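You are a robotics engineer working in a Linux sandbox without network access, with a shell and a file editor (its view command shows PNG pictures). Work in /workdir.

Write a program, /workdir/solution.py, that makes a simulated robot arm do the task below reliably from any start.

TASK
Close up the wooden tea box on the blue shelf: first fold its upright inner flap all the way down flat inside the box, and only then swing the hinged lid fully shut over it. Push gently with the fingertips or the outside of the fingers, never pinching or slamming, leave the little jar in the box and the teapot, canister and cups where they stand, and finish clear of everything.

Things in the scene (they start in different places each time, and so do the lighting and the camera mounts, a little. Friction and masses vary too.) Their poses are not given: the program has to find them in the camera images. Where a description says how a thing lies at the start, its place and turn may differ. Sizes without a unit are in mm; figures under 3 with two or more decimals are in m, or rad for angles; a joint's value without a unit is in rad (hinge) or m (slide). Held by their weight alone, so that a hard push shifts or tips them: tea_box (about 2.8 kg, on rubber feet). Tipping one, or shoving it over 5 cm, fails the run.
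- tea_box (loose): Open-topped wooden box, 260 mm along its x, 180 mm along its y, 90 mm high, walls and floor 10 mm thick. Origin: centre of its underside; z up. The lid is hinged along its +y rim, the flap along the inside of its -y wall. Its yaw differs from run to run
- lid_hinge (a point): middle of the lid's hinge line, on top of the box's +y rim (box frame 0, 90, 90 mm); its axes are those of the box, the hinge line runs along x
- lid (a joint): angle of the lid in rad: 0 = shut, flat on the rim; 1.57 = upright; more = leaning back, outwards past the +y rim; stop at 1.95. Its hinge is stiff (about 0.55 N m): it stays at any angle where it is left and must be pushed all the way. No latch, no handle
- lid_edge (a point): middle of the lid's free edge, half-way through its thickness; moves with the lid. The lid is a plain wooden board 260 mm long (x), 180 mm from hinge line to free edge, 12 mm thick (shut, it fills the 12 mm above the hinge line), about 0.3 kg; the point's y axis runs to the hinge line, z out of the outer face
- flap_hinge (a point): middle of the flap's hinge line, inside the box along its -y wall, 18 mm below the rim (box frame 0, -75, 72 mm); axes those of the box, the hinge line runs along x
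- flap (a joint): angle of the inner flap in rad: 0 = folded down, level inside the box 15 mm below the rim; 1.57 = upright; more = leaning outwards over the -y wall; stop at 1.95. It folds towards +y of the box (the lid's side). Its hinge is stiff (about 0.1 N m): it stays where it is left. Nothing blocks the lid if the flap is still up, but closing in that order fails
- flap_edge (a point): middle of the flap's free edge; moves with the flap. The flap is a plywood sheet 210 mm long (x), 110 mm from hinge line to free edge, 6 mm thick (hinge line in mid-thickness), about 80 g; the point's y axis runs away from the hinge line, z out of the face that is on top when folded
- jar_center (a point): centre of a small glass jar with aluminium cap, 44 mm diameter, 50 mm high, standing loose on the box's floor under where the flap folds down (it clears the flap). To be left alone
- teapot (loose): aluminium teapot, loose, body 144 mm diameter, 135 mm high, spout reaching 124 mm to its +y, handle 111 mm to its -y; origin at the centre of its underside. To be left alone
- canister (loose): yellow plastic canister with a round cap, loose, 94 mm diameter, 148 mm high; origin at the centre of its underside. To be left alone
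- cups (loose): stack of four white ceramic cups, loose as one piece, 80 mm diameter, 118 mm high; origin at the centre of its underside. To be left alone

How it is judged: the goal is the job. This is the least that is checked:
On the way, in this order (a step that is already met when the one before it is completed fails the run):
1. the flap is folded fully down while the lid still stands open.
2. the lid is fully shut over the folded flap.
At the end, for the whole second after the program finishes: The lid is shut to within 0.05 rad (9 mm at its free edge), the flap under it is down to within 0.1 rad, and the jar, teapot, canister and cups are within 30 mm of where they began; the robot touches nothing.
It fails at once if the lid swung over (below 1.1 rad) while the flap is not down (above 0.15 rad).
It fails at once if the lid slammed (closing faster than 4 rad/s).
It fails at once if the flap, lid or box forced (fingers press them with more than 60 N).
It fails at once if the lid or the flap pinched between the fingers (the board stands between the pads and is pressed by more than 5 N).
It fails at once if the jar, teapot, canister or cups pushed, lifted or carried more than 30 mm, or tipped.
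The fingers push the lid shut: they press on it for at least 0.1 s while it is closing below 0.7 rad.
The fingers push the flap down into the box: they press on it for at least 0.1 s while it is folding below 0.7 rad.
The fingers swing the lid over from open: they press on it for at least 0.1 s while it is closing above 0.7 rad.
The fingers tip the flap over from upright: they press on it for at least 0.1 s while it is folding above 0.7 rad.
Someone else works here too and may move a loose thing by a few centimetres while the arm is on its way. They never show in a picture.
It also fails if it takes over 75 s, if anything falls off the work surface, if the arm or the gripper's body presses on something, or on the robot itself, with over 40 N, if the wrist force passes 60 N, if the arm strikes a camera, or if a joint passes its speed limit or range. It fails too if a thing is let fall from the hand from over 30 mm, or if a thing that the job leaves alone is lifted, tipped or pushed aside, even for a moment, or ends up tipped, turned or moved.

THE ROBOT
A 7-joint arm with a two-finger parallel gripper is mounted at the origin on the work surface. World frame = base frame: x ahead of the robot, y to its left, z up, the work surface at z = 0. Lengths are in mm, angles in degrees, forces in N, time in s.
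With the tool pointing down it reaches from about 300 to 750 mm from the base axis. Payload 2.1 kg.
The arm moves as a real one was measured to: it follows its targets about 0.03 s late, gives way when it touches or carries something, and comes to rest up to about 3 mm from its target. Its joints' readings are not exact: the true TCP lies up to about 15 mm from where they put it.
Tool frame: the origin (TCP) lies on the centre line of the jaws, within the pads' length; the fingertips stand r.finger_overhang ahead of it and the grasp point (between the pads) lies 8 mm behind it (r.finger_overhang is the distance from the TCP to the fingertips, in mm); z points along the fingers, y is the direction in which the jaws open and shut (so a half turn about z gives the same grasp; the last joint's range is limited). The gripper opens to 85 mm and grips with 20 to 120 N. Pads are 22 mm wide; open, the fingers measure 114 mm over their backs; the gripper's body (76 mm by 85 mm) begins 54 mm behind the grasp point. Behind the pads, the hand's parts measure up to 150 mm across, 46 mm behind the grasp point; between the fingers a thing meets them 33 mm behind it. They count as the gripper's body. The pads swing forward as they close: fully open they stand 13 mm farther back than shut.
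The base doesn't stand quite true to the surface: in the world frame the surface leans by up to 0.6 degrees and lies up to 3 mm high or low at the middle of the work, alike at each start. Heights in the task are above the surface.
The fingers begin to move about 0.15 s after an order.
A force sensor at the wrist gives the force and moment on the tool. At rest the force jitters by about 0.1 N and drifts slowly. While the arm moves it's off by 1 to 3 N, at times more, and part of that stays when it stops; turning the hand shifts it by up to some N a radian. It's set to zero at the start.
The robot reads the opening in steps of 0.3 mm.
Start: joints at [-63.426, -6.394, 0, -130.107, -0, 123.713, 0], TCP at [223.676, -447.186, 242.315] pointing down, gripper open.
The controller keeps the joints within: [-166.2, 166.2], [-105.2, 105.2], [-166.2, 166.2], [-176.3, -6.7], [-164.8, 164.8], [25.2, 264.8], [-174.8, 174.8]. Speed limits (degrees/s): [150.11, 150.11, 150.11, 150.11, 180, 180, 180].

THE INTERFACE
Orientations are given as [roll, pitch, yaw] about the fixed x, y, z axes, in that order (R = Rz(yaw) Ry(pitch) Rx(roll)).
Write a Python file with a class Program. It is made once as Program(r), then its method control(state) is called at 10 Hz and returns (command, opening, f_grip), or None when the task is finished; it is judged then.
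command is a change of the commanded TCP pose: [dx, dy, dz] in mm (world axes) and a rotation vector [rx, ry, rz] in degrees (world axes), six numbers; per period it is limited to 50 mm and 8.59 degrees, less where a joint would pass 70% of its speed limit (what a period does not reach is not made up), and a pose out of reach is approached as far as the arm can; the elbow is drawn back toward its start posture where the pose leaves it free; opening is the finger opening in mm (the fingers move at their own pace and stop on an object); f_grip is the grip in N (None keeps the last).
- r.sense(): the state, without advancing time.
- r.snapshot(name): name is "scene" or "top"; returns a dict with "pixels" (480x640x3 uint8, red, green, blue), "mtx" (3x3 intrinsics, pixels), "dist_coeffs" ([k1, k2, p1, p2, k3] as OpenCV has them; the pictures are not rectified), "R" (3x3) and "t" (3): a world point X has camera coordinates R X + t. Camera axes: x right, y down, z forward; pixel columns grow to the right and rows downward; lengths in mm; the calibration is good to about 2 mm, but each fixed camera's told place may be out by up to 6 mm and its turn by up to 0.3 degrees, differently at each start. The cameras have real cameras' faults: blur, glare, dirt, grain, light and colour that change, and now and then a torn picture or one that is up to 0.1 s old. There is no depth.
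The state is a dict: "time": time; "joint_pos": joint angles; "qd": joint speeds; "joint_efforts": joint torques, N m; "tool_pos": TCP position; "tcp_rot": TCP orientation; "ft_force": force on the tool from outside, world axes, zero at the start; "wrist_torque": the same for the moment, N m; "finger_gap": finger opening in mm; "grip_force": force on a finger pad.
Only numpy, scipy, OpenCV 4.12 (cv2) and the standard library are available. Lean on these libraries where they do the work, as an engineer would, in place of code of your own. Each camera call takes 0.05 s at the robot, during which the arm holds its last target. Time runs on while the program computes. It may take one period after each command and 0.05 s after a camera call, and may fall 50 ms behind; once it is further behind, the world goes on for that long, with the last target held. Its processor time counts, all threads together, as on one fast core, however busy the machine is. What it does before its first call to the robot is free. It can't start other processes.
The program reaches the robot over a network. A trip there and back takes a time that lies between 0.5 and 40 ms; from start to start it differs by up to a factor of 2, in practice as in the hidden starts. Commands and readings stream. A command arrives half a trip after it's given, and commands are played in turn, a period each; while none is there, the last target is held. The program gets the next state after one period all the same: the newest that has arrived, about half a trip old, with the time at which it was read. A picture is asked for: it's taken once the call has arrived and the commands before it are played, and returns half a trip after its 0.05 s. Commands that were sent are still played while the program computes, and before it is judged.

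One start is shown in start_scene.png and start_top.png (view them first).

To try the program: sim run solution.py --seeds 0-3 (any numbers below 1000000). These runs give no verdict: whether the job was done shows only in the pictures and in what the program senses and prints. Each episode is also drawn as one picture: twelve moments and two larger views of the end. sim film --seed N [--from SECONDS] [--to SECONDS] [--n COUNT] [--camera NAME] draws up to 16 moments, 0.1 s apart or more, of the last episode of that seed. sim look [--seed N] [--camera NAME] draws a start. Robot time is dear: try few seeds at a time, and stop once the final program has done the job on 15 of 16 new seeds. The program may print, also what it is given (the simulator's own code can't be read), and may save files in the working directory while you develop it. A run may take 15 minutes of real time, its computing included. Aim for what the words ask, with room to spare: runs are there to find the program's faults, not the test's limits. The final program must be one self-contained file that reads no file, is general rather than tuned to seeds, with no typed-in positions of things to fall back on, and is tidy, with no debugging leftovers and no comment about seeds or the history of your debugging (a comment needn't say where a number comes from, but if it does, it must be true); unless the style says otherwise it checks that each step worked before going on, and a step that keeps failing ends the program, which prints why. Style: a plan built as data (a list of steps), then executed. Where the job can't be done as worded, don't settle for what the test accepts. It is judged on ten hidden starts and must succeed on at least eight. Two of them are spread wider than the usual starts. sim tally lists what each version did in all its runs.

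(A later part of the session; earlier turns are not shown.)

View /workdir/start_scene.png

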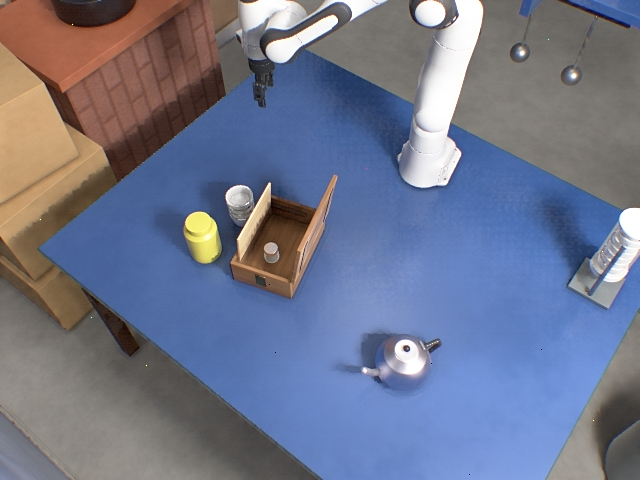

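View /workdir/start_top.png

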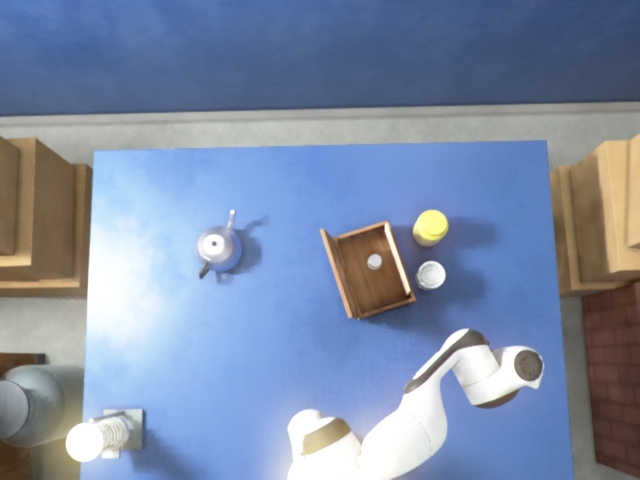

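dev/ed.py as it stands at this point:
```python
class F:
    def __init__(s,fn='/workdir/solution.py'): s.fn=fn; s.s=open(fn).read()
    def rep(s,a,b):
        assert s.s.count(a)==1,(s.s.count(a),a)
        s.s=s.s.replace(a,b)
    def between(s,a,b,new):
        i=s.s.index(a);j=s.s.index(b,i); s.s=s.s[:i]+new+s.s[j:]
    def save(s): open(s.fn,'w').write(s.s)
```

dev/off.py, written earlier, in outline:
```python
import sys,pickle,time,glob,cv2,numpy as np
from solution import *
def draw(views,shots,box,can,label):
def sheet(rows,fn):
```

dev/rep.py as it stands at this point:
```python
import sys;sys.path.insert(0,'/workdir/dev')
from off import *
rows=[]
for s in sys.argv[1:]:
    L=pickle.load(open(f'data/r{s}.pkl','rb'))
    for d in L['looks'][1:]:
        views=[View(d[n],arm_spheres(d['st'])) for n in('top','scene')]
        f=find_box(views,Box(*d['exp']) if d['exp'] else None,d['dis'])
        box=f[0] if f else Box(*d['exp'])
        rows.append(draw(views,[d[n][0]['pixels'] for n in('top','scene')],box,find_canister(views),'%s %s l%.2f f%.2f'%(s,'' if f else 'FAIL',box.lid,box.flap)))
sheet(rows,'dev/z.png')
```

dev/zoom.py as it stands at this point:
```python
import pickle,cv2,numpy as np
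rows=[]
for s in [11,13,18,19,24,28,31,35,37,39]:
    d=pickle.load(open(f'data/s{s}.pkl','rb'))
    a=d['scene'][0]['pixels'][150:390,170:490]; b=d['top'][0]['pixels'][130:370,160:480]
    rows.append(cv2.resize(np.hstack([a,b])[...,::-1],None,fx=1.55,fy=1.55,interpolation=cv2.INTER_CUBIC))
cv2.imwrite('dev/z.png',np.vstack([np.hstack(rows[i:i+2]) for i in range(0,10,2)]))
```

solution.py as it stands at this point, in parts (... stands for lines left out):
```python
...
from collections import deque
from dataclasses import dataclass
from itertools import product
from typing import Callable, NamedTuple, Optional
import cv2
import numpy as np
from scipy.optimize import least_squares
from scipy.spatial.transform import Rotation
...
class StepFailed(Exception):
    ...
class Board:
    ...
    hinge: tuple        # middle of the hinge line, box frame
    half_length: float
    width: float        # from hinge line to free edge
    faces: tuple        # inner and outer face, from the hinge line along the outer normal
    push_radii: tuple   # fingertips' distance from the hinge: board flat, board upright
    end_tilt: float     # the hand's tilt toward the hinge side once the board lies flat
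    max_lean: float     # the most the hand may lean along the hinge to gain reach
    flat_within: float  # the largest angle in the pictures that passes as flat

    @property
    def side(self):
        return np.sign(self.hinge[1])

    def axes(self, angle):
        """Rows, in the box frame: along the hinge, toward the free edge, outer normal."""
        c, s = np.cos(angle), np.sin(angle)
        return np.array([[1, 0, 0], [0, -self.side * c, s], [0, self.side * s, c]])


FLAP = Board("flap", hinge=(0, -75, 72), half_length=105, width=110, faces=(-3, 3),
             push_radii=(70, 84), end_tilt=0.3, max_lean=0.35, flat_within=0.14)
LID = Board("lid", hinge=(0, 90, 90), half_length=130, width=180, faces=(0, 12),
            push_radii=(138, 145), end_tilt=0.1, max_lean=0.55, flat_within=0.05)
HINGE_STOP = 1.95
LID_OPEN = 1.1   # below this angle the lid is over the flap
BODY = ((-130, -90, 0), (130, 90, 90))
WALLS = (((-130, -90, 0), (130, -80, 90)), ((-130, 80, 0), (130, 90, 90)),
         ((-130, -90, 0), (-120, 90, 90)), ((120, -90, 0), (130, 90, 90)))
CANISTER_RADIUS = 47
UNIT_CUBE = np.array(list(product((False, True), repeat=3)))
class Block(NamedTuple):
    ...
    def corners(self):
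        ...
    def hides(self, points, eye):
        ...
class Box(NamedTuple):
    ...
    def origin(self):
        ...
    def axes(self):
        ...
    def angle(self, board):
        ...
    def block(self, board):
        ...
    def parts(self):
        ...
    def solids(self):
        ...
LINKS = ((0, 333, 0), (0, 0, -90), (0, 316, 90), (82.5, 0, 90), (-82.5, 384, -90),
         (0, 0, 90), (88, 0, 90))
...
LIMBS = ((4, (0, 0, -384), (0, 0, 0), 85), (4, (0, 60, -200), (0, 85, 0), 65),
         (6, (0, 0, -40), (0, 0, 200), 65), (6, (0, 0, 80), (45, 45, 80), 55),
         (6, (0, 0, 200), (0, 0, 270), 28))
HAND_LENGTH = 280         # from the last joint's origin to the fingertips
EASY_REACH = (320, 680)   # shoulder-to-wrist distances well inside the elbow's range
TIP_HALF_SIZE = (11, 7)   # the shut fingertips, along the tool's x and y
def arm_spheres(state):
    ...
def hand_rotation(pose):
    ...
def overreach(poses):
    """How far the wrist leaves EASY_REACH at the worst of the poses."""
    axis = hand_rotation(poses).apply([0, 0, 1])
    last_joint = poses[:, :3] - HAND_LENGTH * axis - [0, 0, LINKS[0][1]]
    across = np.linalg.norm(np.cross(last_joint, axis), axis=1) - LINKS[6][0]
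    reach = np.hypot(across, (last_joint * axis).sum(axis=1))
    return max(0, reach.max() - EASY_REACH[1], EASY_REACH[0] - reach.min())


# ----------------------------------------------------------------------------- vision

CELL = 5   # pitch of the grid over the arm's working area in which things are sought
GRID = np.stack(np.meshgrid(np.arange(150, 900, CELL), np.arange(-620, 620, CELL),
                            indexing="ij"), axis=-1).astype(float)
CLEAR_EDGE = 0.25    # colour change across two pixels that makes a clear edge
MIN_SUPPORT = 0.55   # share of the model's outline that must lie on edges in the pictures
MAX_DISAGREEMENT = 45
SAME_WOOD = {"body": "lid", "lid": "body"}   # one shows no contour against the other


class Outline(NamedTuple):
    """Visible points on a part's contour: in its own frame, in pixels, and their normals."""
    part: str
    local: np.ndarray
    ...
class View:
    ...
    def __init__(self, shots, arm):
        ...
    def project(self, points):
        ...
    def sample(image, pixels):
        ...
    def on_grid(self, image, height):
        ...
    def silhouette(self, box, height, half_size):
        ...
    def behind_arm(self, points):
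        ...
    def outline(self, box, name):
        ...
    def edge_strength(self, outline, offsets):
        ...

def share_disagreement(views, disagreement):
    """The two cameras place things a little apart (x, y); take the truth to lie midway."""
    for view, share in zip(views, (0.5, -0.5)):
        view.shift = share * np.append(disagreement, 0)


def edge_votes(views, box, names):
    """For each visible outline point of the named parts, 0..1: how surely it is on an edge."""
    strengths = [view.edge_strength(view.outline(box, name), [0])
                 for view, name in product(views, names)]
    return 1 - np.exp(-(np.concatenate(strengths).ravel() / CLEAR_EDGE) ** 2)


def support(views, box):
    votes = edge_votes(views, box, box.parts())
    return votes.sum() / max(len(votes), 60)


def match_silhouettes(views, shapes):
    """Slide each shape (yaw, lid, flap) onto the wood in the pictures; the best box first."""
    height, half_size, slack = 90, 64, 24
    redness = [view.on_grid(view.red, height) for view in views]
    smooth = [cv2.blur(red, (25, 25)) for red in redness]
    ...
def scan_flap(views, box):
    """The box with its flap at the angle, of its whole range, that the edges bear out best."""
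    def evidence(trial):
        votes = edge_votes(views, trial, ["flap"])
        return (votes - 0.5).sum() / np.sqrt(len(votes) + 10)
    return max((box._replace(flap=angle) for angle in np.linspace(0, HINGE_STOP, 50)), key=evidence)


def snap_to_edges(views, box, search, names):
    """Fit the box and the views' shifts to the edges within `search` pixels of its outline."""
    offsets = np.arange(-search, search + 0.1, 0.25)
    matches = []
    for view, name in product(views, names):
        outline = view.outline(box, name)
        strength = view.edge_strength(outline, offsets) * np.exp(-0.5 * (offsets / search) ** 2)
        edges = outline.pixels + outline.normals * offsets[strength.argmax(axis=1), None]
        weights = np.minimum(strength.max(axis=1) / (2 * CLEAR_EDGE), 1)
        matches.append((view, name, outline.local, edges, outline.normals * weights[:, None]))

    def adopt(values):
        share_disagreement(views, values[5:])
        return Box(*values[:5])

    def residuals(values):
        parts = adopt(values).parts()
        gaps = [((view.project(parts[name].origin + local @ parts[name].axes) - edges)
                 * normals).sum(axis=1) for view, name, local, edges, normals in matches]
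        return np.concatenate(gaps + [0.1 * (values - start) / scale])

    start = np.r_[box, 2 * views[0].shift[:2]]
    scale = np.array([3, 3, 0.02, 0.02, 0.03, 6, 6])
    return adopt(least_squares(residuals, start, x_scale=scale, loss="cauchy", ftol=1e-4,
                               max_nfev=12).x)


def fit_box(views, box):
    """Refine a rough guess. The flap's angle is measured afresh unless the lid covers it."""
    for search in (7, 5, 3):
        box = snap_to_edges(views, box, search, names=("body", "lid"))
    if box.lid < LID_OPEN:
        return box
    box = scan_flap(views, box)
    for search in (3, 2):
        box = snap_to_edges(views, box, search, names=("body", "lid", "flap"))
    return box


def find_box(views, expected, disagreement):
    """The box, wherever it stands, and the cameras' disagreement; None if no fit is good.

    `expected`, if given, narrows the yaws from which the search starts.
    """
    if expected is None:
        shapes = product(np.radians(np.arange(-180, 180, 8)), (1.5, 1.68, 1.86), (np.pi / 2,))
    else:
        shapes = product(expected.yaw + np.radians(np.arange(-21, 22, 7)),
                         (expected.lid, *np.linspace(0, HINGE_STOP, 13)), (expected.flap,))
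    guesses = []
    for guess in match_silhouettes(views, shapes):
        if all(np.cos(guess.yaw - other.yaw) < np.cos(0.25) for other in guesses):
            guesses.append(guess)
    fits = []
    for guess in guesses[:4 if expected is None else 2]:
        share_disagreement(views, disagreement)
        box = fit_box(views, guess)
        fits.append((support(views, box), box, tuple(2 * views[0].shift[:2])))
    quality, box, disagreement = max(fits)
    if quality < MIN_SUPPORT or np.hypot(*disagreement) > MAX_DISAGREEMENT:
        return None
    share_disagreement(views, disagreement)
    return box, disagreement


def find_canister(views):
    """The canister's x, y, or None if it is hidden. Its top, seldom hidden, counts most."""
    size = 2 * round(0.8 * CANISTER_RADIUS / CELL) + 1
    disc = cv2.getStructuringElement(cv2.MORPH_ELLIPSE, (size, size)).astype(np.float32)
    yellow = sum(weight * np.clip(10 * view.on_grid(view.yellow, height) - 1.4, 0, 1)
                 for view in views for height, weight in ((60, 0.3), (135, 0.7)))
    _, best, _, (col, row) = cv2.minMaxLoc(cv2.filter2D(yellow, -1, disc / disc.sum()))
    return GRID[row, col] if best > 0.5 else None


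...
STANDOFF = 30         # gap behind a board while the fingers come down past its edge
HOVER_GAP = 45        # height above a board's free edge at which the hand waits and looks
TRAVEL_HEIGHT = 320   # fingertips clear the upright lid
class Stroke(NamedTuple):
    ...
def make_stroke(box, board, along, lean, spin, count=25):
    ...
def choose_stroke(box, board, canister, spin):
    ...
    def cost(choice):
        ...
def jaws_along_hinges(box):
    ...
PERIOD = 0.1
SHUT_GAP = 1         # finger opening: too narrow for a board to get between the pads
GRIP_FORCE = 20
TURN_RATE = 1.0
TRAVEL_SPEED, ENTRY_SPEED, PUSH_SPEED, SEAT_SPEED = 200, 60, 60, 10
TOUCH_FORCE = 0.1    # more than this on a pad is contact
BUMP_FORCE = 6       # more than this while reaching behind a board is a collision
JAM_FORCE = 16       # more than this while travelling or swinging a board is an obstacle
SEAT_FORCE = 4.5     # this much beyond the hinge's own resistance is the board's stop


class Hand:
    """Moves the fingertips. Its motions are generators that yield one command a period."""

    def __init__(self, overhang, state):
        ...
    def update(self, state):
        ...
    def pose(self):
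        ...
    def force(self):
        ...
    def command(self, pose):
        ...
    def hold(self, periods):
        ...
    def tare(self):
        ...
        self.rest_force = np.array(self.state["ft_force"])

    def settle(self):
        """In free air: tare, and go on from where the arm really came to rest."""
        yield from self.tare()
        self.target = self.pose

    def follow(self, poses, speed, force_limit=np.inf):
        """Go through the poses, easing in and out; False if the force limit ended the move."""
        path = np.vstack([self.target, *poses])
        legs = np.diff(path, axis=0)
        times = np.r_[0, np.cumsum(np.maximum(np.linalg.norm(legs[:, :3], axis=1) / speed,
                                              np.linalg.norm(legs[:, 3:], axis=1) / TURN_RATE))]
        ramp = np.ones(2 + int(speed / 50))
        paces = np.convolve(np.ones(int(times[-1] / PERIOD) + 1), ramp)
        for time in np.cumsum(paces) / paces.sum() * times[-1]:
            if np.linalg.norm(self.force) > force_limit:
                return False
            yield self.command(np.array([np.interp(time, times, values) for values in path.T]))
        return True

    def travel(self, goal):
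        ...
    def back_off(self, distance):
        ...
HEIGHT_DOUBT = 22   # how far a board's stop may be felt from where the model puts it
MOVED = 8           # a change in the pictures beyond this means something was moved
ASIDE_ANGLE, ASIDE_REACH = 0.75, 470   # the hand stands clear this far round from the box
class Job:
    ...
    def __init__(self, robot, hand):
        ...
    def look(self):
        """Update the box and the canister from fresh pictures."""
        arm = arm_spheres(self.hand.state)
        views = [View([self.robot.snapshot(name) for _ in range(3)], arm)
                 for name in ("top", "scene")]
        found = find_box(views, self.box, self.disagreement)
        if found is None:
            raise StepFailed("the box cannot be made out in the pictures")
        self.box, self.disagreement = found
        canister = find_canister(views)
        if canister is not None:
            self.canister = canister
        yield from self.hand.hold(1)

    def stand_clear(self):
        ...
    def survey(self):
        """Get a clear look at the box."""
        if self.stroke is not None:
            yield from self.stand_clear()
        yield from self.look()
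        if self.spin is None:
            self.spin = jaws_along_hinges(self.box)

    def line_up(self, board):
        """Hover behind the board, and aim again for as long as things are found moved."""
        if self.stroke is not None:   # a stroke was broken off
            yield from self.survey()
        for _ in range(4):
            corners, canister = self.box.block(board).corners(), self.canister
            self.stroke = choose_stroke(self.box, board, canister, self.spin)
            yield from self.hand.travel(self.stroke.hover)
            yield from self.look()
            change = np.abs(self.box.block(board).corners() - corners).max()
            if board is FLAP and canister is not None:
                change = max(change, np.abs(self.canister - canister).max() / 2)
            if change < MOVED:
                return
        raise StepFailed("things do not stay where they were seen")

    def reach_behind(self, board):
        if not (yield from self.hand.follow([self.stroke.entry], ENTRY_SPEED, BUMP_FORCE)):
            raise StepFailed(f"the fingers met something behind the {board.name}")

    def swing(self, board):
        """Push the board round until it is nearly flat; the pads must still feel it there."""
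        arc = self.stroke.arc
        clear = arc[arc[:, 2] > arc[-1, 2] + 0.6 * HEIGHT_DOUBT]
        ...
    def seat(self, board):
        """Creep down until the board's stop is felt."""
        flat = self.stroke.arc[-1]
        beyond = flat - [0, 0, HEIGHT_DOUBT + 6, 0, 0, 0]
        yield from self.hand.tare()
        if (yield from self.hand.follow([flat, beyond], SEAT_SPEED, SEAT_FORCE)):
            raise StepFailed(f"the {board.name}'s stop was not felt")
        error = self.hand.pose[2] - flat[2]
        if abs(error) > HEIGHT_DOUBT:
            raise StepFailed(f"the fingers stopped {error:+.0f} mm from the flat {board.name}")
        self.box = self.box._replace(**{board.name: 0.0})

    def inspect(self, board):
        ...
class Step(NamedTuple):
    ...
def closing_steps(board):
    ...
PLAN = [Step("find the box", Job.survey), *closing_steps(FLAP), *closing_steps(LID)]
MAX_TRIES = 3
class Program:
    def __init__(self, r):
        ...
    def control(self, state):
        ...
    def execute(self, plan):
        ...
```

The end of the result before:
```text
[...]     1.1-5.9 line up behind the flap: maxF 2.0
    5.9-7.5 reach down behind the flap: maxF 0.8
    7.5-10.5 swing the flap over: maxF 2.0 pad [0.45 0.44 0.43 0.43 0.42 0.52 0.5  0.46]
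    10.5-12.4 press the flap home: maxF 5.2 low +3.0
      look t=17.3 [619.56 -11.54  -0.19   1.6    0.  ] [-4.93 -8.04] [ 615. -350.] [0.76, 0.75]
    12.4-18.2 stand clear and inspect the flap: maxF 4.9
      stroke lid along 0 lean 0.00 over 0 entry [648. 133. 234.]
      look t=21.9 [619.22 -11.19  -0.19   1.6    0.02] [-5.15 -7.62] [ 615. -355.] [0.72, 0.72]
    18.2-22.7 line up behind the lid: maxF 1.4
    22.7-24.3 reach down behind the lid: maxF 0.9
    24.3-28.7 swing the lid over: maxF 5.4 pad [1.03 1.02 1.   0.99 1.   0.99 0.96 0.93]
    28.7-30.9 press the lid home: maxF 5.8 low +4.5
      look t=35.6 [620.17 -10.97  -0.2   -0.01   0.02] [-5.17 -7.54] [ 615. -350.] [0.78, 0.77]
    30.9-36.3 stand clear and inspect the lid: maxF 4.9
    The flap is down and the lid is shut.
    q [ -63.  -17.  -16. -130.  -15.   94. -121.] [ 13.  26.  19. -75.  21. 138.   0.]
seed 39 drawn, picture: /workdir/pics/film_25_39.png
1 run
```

```bash
cd /workdir; sed -i "s/for d in L\['looks'\]\[1:\]:/for d in [L['looks'][int(i)] for i in idx]:/; s/    L=pickle.load/    s,idx=s.split(':');L=pickle.load/" dev/rep.py; python3 dev/rep.py 11:23 12:23 35:456 39:3
```

View /workdir/dev/z.png

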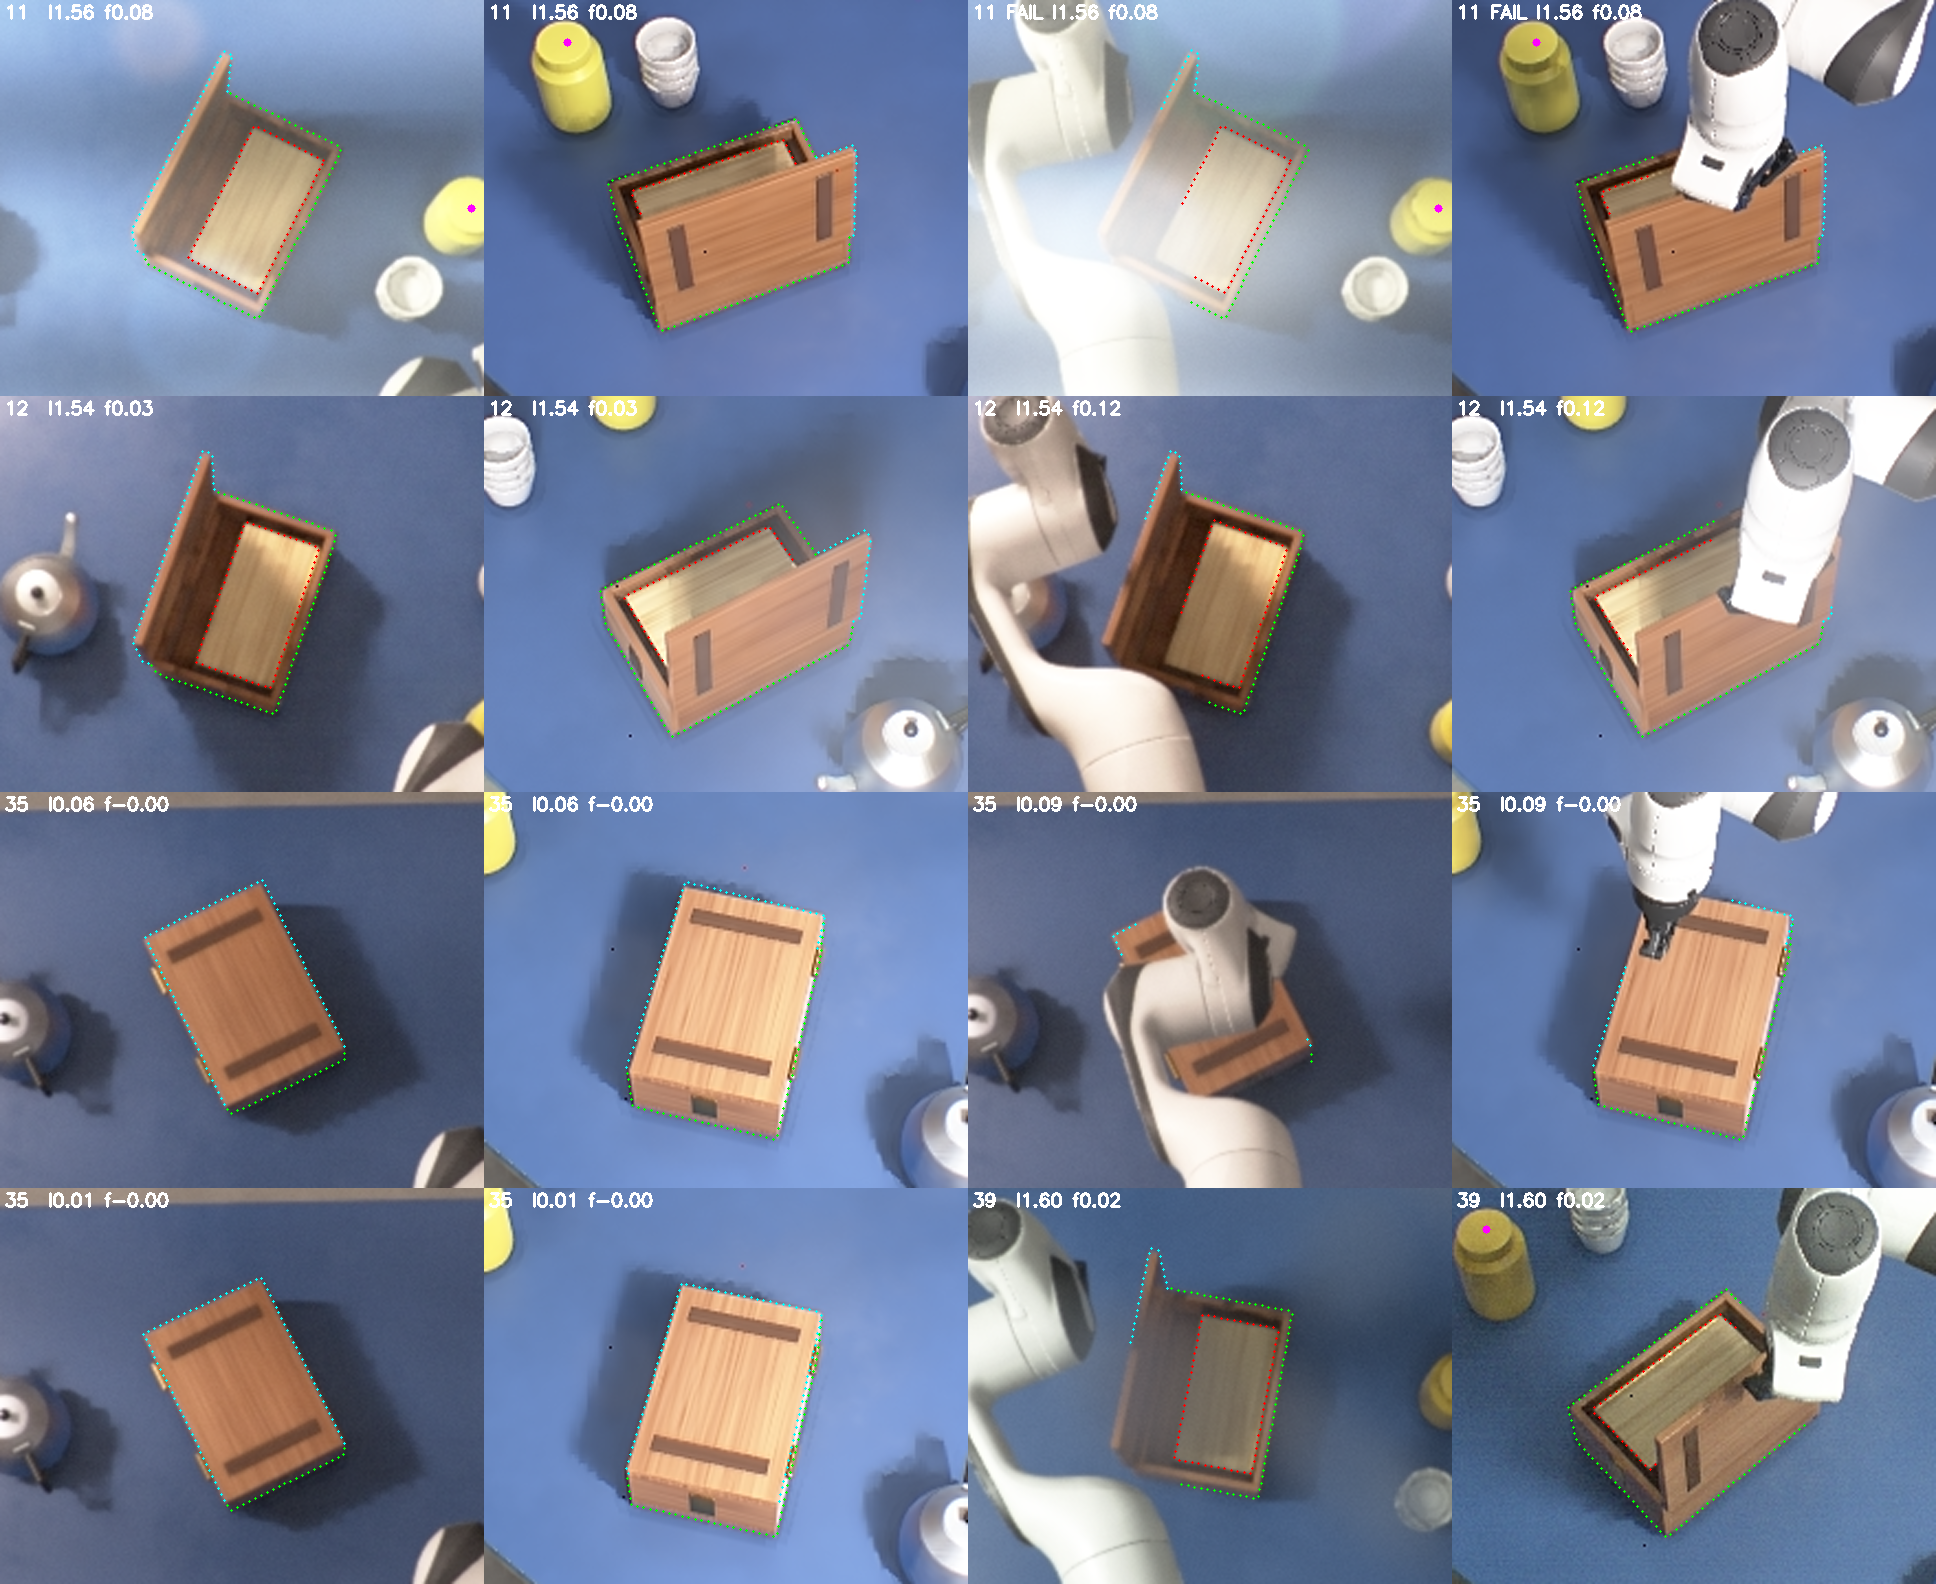

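```bash
cd /workdir; python3 - <<'E'
import sys;sys.path.insert(0,'dev')
from ed import F
f=F()
f.rep("flat_within=0.14","flat_within=0.2")
f.rep("flat_within=0.05","flat_within=0.1")
f.rep("the largest angle in the pictures that passes as flat","the largest angle that the pictures may show for a flat board")
f.between("CLEAR_EDGE = ","MIN_SUPPORT","FAINT_EDGE, CLEAR_EDGE = 0.08, 0.25   # colour change across two pixels\n")
f.between("def edge_votes","def support",'''def edge_votes(views, box, names):
    """For each visible outline point of the named parts, 0..1: how surely it is on an edge.

    A faint edge counts where nothing near it is stronger, as under glare.
    """
    profiles = np.vstack([view.edge_strength(view.outline(box, name), [0, -6, -4, -2, 2, 4, 6])
                          for view, name in product(views, names)])
    level = np.clip(0.6 * profiles.max(axis=1), FAINT_EDGE, CLEAR_EDGE)
    return 1 - np.exp(-(profiles[:, 0] / level) ** 2)


''')
f.between("def snap_to_edges","    offsets = np.arange",'''def snap_to_edges(views, box, search, names, calibrate):
    """Fit the box to the edges within `search` pixels of the named parts' outlines.

    With `calibrate`, the cameras' disagreement is fitted too and left in the views.
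    """
''')
f.rep('''        share_disagreement(views, values[5:])
''','''        if calibrate:
            share_disagreement(views, values[5:])
''')
f.rep('''    start = np.r_[box, 2 * views[0].shift[:2]]
    scale = np.array([3, 3, 0.02, 0.02, 0.03, 6, 6])
''','''    free = 7 if calibrate else 5
    start = np.r_[box, disagreement_of(views)][:free]
    scale = np.array([3, 3, 0.02, 0.02, 0.03, 6, 6])[:free]
''')
f.rep("def edge_votes",'''def disagreement_of(views):
    return tuple((views[0].shift - views[1].shift)[:2])


def edge_votes''')
f.between("def fit_box","def find_canister",'''def fit_box(views, box, calibrate):
    """Refine a rough guess. The flap's angle is measured afresh unless the lid covers it."""
    for search in (7, 5, 3):
        box = snap_to_edges(views, box, search, ("body", "lid"), calibrate)
    if box.lid < LID_OPEN:
        return box
    box = scan_flap(views, box)
    for search in (3, 2):
        box = snap_to_edges(views, box, search, ("body", "lid", "flap"), calibrate)
    return box


def find_box(views):
    """The best fit of an open box of any yaw; leaves the cameras' disagreement in the views."""
    shapes = product(np.radians(np.arange(-180, 180, 8)), (1.5, 1.68, 1.86), (np.pi / 2,))
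    guesses = []
    for guess in match_silhouettes(views, shapes):
        if all(np.cos(guess.yaw - other.yaw) < np.cos(0.25) for other in guesses):
            guesses.append(guess)
    fits = []
    for guess in guesses[:6]:
        share_disagreement(views, (0, 0))
        box = fit_box(views, guess, calibrate=True)
        fits.append((support(views, box), box, disagreement_of(views)))
    _, box, disagreement = max(fits)
    share_disagreement(views, disagreement)
    return box


def track_box(views, last):
    """The best fit of the box, which may have been moved, turned a little or closed."""
    shapes = product(last.yaw + np.radians(np.arange(-21, 22, 7)),
                     (last.lid, *np.linspace(0, HINGE_STOP, 13)), (last.flap,))
    guesses = [last] + match_silhouettes(views, shapes)[:2]
    return max((fit_box(views, guess, calibrate=False) for guess in guesses),
               key=lambda box: support(views, box))


''')
f.rep("MAX_DISAGREEMENT = 45\n","")
f.between("        found = find_box(views, self.box","        canister = find_canister",'''        share_disagreement(views, self.disagreement)
        box = find_box(views) if self.box is None else track_box(views, self.box)
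        if support(views, box) < MIN_SUPPORT:
            raise StepFailed("the box cannot be made out in the pictures")
        self.box, self.disagreement = box, disagreement_of(views)
''')
f.between("    def line_up","            change = np.abs(self.box.block",'''    def line_up(self, board):
        """Hover behind the board, and aim again for as long as things are found moved.

        If the hovering arm spoils the pictures, the step fails once; the next try begins
        with a clear look, and that one will do.
        """
        second_try = self.stroke is not None
        if second_try:
            yield from self.survey()
        for _ in range(4):
            corners, canister = self.box.block(board).corners(), self.canister
            self.stroke = choose_stroke(self.box, board, canister, self.spin)
            yield from self.hand.travel(self.stroke.hover)
            try:
                yield from self.look()
            except StepFailed:
                if not second_try:
                    raise
''')
f.rep('''speed, force_limit=np.inf):
        """Go through the poses, easing in and out; False if the force limit ended the move."""''','''speed, force_limit=np.inf, until=lambda: False):
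        """Go through the poses, easing in and out; False if force or `until` cut that short."""''')
f.rep("> force_limit:","> force_limit or until():")
f.rep('''        if (yield from self.hand.follow([flat, beyond], SEAT_SPEED, SEAT_FORCE)):
''','''        pad_at_rest = self.hand.pad_forces[-1]

        def on_stop():
            return (self.hand.force[2] > SEAT_FORCE
                    and self.hand.pad_forces[-1] - pad_at_rest > SEAT_FORCE / 4)

        if (yield from self.hand.follow([flat, beyond], SEAT_SPEED, 3 * SEAT_FORCE, on_stop)):
''')
f.rep("stop is felt.\"\"\"","stop is felt at both the wrist and the pads.\"\"\"")
f.rep("SEAT_FORCE = 4.5 ","SEAT_FORCE = 4   ")
f.save()
E
cat > dev/replay.py <<'E'
import sys;sys.path.insert(0,'/workdir/dev')
from off import *
import solution,os
Q=[];_s=solution.support
def sp(v,b):
    q=_s(v,b);Q.append((q,b));return q
solution.support=sp
rng=np.random.default_rng(0)
for fn in sorted(glob.glob('data/r[0-9]*.pkl'))+[f'data/s{s}.pkl' for s in (1,18,19,37)]:
    L=pickle.load(open(fn,'rb'));looks=L.get('looks',[L]);print(fn)
    for i,d in enumerate(looks):
        Q.clear();t=time.process_time();views=[View(d[n],arm_spheres(d['st'])) for n in('top','scene')]
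        if i==0:
            b0=find_box(views);dis=disagreement_of(views);print('  ',np.array(b0),'q %.2f'%max(Q)[0],'best wrong %.2f'%max([q for q,b in Q if np.cos(b.yaw-b0.yaw)<.99]+[0]),'t %.2f'%(time.process_time()-t));continue
        share_disagreement(views,dis);e=Box(*d['exp']);b=track_box(views,e);t=time.process_time()-t
        a=rng.uniform(0,6.28);b2=track_box(views,e._replace(x=e.x+45*np.cos(a),y=e.y+45*np.sin(a),yaw=e.yaw+rng.uniform(-.25,.25)))
        print('     ',(np.array(b)-b0)[:3],np.array(b[3:]),'q %.2f t %.2f'%(_s(views,b),t),' from displaced:',np.array(b2)-b,d['step'][:8])
E
OMP_NUM_THREADS=1 OPENBLAS_NUM_THREADS=1 python3 dev/replay.py
cat > dev/diff.py <<'E'
import sys,pickle,cv2,numpy as np
ims=[]
for s in sys.argv[1:]:
    L=pickle.load(open(f'data/r{s}.pkl','rb'))['looks']
    a,b=[np.median([x['pixels'] for x in l['top']],axis=0)[130:380,130:520,::-1] for l in (L[0],L[-1])]
    ims.append(cv2.putText(((a+b)/2).astype(np.uint8).copy(),s,(5,20),0,.7,(0,0,255),2))
while len(ims)%4: ims.append(ims[0]*0)
cv2.imwrite('dev/z.png',np.vstack([np.hstack(ims[i:i+4]) for i in range(0,len(ims),4)]))
E
python3 dev/diff.py 0 11 12 13 14 24 25 28 31 35 39
```

View /workdir/dev/z.png

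```text
data/r0.pkl
   [597.21  -8.28  -0.49   1.76   1.59] q 0.94 best wrong 0.44 t 0.81
      [0.12 0.24 0.  ] [1.76 1.6 ] q 0.95 t 0.41  from displaced: [ 0.    0.01 -0.   -0.   -0.  ] line up 
      [-0.23 -0.57  0.  ] [1.76 0.1 ] q 0.95 t 0.43  from displaced: [ 0.02  0.04 -0.   -0.    0.  ] stand cl
      [-0.4  -0.48  0.  ] [1.76 0.08] q 0.93 t 0.44  from displaced: [-0.03 -0.04 -0.    0.    0.  ] line up 
      [ 0.14 -0.27 -0.  ] [-0.    0.05] q 0.94 t 0.25  from displaced: [-0.01 -0.09  0.    0.    0.  ] stand cl
data/r11.pkl
   [603.56 -89.22  -0.47   1.56   1.78] q 0.92 best wrong 0.57 t 0.77
      [ 0.03  0.03 -0.  ] [1.56 1.78] q 0.92 t 0.38  from displaced: [0.04 0.02 0.   0.   0.  ] line up 
      [-0.39 -0.76  0.  ] [1.56 0.09] q 0.93 t 0.39  from displaced: [-0.02 -0.02 -0.    0.   -0.  ] stand cl
      [-0.41 -0.55 -0.  ] [1.56 0.09] q 0.84 t 0.37  from displaced: [ 0.1  -0.08 -0.    0.   -0.01] line up 
      [-0.43 -0.77 -0.  ] [1.56 0.09] q 0.93 t 0.40  from displaced: [ 0.07  0.    0.   -0.   -0.  ] line up 
      [-0.42 -0.57 -0.  ] [1.56 0.09] q 0.83 t 0.39  from displaced: [ 0.01  0.04  0.   -0.    0.01] line up 
      [-0.38 -0.78 -0.  ] [1.56 0.09] q 0.93 t 0.42  from displaced: [-0.05  0.04 -0.   -0.   -0.  ] line up 
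      [-0.37 -0.57 -0.  ] [1.56 0.09] q 0.85 t 0.40  from displaced: [-0.    0.04 -0.    0.    0.  ] line up 
data/r12.pkl
   [619.24  32.07  -0.32   1.55   1.75] q 0.94 best wrong 0.59 t 0.74
      [ 0.19  0.56 -0.  ] [1.55 1.75] q 0.94 t 0.41  from displaced: [ 0.01 -0.    0.   -0.   -0.  ] line up 
      [ 0.24  0.93 -0.  ] [1.54 0.03] q 0.93 t 0.42  from displaced: [-0.06 -0.07  0.    0.   -0.  ] stand cl
      [0.05 0.91 0.  ] [1.55 0.05] q 0.93 t 0.41  from displaced: [-0.05 -0.04  0.   -0.    0.  ] line up 
      [-0.11 -0.03  0.  ] [-0.01  0.12] q 0.92 t 0.25  from displaced: [ 0.04 -0.07 -0.    0.    0.  ] stand cl
data/r13.pkl
   [477.62  62.68  -0.24   1.52   1.76] q 0.95 best wrong 0.61 t 0.75
      [ 0.31  0.19 -0.  ] [1.51 1.76] q 0.94 t 0.38  from displaced: [ 0.    0.03  0.   -0.   -0.  ] line up 
      [ 0.04 -0.2   0.  ] [1.52 0.  ] q 0.89 t 0.42  from displaced: [-0.02 -0.03 -0.    0.   -0.  ] stand cl
      [-0.51 -0.12  0.  ] [ 1.52 -0.01] q 0.90 t 0.40  from displaced: [ 0.05 -0.03  0.    0.    0.01] line up 
      [-0.32  0.25 -0.  ] [-0.01 -0.01] q 0.91 t 0.26  from displaced: [0.07 0.09 0.   0.   0.  ] stand cl
data/r14.pkl
   [685.85  26.69   0.36   1.75   1.57] q 0.91 best wrong 0.64 t 0.78
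      [-0.3   0.12 -0.  ] [1.75 1.57] q 0.93 t 0.42  from displaced: [ 0.02  0.02 -0.   -0.    0.  ] line up 
      [ 0.06 -0.75  0.  ] [ 1.76 -0.02] q 0.92 t 0.42  from displaced: [ 0.01 -0.03  0.    0.   -0.  ] stand cl
      [ 0.11 -0.63  0.  ] [ 1.76 -0.02] q 0.90 t 0.40  from displaced: [ 0.03  0.05 -0.   -0.    0.  ] line up 
      [-0.06 -0.74  0.  ] [-0.02 -0.01] q 0.86 t 0.25  from displaced: [ 0.02  0.   -0.   -0.    0.  ] stand cl
data/r24.pkl
   [ 586.7  -129.73    0.01    1.55    1.69] q 0.92 best wrong 0.70 t 0.78
      [-0.11  0.04 -0.  ] [1.54 1.69] q 0.93 t 0.37  from displaced: [-0.03 -0.04  0.    0.    0.  ] line up 
      [-0.54 -0.64 -0.  ] [1.55 0.  ] q 0.96 t 0.40  from displaced: [-0.01  0.04  0.   -0.    0.  ] stand cl
      [-0.95 -0.72 -0.  ] [ 1.54 -0.  ] q 0.96 t 0.41  from displaced: [-0.    0.02 -0.    0.   -0.  ] line up 
      [ 0.11  0.42 -0.  ] [ 0.01 -0.01] q 0.90 t 0.26  from displaced: [-0.03 -0.02 -0.   -0.    0.  ] stand cl
data/r25.pkl
   [ 536.23 -200.84   -0.13    1.78    1.4 ] q 0.91 best wrong 0.65 t 0.85
      [-0.22  0.01 -0.  ] [1.78 1.4 ] q 0.91 t 0.43  from displaced: [ 0.03  0.01 -0.   -0.    0.  ] line up 
      [-0.41 -1.21 -0.  ] [ 1.79 -0.02] q 0.90 t 0.43  from displaced: [ 0.02  0.   -0.   -0.   -0.  ] stand cl
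      [-0.37 -1.21  0.  ] [ 1.78 -0.02] q 0.89 t 0.39  from displaced: [-0.   -0.02 -0.    0.   -0.  ] line up 
      [ 0.26 -0.66 -0.  ] [-0.01 -0.01] q 0.85 t 0.25  from displaced: [ 0.01 -0.06 -0.   -0.    0.  ] stand cl
data/r28.pkl
   [533.71 164.13  -0.47   1.83   1.59] q 0.89 best wrong 0.39 t 0.74
      [-0.06 -0.18  0.  ] [1.83 1.58] q 0.93 t 0.39  from displaced: [ 0.02 -0.01 -0.    0.    0.  ] line up 
      [ 0.03 -0.4   0.  ] [1.84 0.  ] q 0.94 t 0.39  from displaced: [-0.07  0.    0.    0.   -0.  ] stand cl
      [-0.09 -0.54 -0.  ] [ 1.84 -0.  ] q 0.93 t 0.40  from displaced: [-0.02  0.02  0.    0.   -0.  ] line up 
      [ 0.26 -0.18  0.  ] [-0.01 -0.01] q 0.92 t 0.25  from displaced: [-0.  0.  0. -0.  0.] stand cl
data/r31.pkl
   [ 613.66 -174.69   -0.03    1.57    1.8 ] q 0.90 best wrong 0.65 t 0.73
      [-0.05 -0.11  0.  ] [1.57 1.8 ] q 0.91 t 0.38  from displaced: [ 0.03  0.03 -0.    0.    0.  ] line up 
      [-0.15 -0.81 -0.  ] [1.57 0.01] q 0.92 t 0.41  from displaced: [-0.01 -0.01 -0.   -0.    0.  ] stand cl
      [-0.77 -1.03  0.  ] [ 1.57 -0.01] q 0.91 t 0.40  from displaced: [-0.01  0.02 -0.    0.    0.  ] line up 
      [0.55 0.4  0.  ] [ 0.01 -0.01] q 0.85 t 0.27  from displaced: [-0.03 -0.01  0.    0.    0.  ] stand cl
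data/r35.pkl
   [647.14  82.4    0.45   1.83   1.72] q 0.93 best wrong 0.52 t 0.75
      [-0.11  0.34 -0.  ] [1.83 1.71] q 0.92 t 0.40  from displaced: [ 0.06  0.02 -0.    0.    0.  ] line up 
      [ 0.01 -0.38 -0.  ] [ 1.83 -0.01] q 0.92 t 0.40  from displaced: [ 0.05 -0.01  0.    0.    0.  ] stand cl
      [-0.02 -0.39  0.  ] [ 1.83 -0.01] q 0.92 t 0.43  from displaced: [ 0.    0.03  0.   -0.    0.  ] line up 
      [ 0.27  0.57 -0.  ] [ 0.01 -0.  ] q 0.84 t 0.26  from displaced: [ 0.01 -0.46 -0.   -0.    0.  ] stand cl
      [ 0.24  0.63 -0.01] [ 0.01 -0.  ] q 0.94 t 0.26  from displaced: [-0.11 -0.13 -0.   -0.    0.  ] line up 
      [ 0.38  0.28 -0.  ] [ 0.01 -0.  ] q 0.87 t 0.26  from displaced: [-0.08 -0.09  0.   -0.    0.  ] stand cl
data/r39.pkl
   [619.93 -10.13  -0.19   1.59   1.78] q 0.94 best wrong 0.57 t 0.74
      [ 0.03  0.19 -0.  ] [1.59 1.78] q 0.94 t 0.39  from displaced: [-0.   -0.03 -0.   -0.    0.  ] line up 
      [-0.41 -1.39 -0.  ] [1.6  0.01] q 0.90 t 0.43  from displaced: [ 0.01 -0.02 -0.    0.   -0.01] stand cl
      [-0.77 -1.19  0.  ] [1.6  0.01] q 0.89 t 0.43  from displaced: [ 0.03 -0.08  0.    0.   -0.  ] line up 
      [ 0.41 -0.86 -0.  ] [-0.01  0.02] q 0.91 t 0.29  from displaced: [1.19 0.51 0.01 0.01 0.  ] stand cl
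data/s1.pkl
   [562.48   7.76   0.45   1.65   1.6 ] q 0.91 best wrong 0.62 t 0.84
data/s18.pkl
   [514.25  35.37  -0.42   1.7    1.56] q 0.94 best wrong 0.63 t 0.73
data/s19.pkl
   [532.73 164.5   -0.44   1.69   1.49] q 0.90 best wrong 0.29 t 0.76
data/s37.pkl
   [ 533.34 -105.63    0.2     1.54    1.42] q 0.95 best wrong 0.72 t 0.78
```

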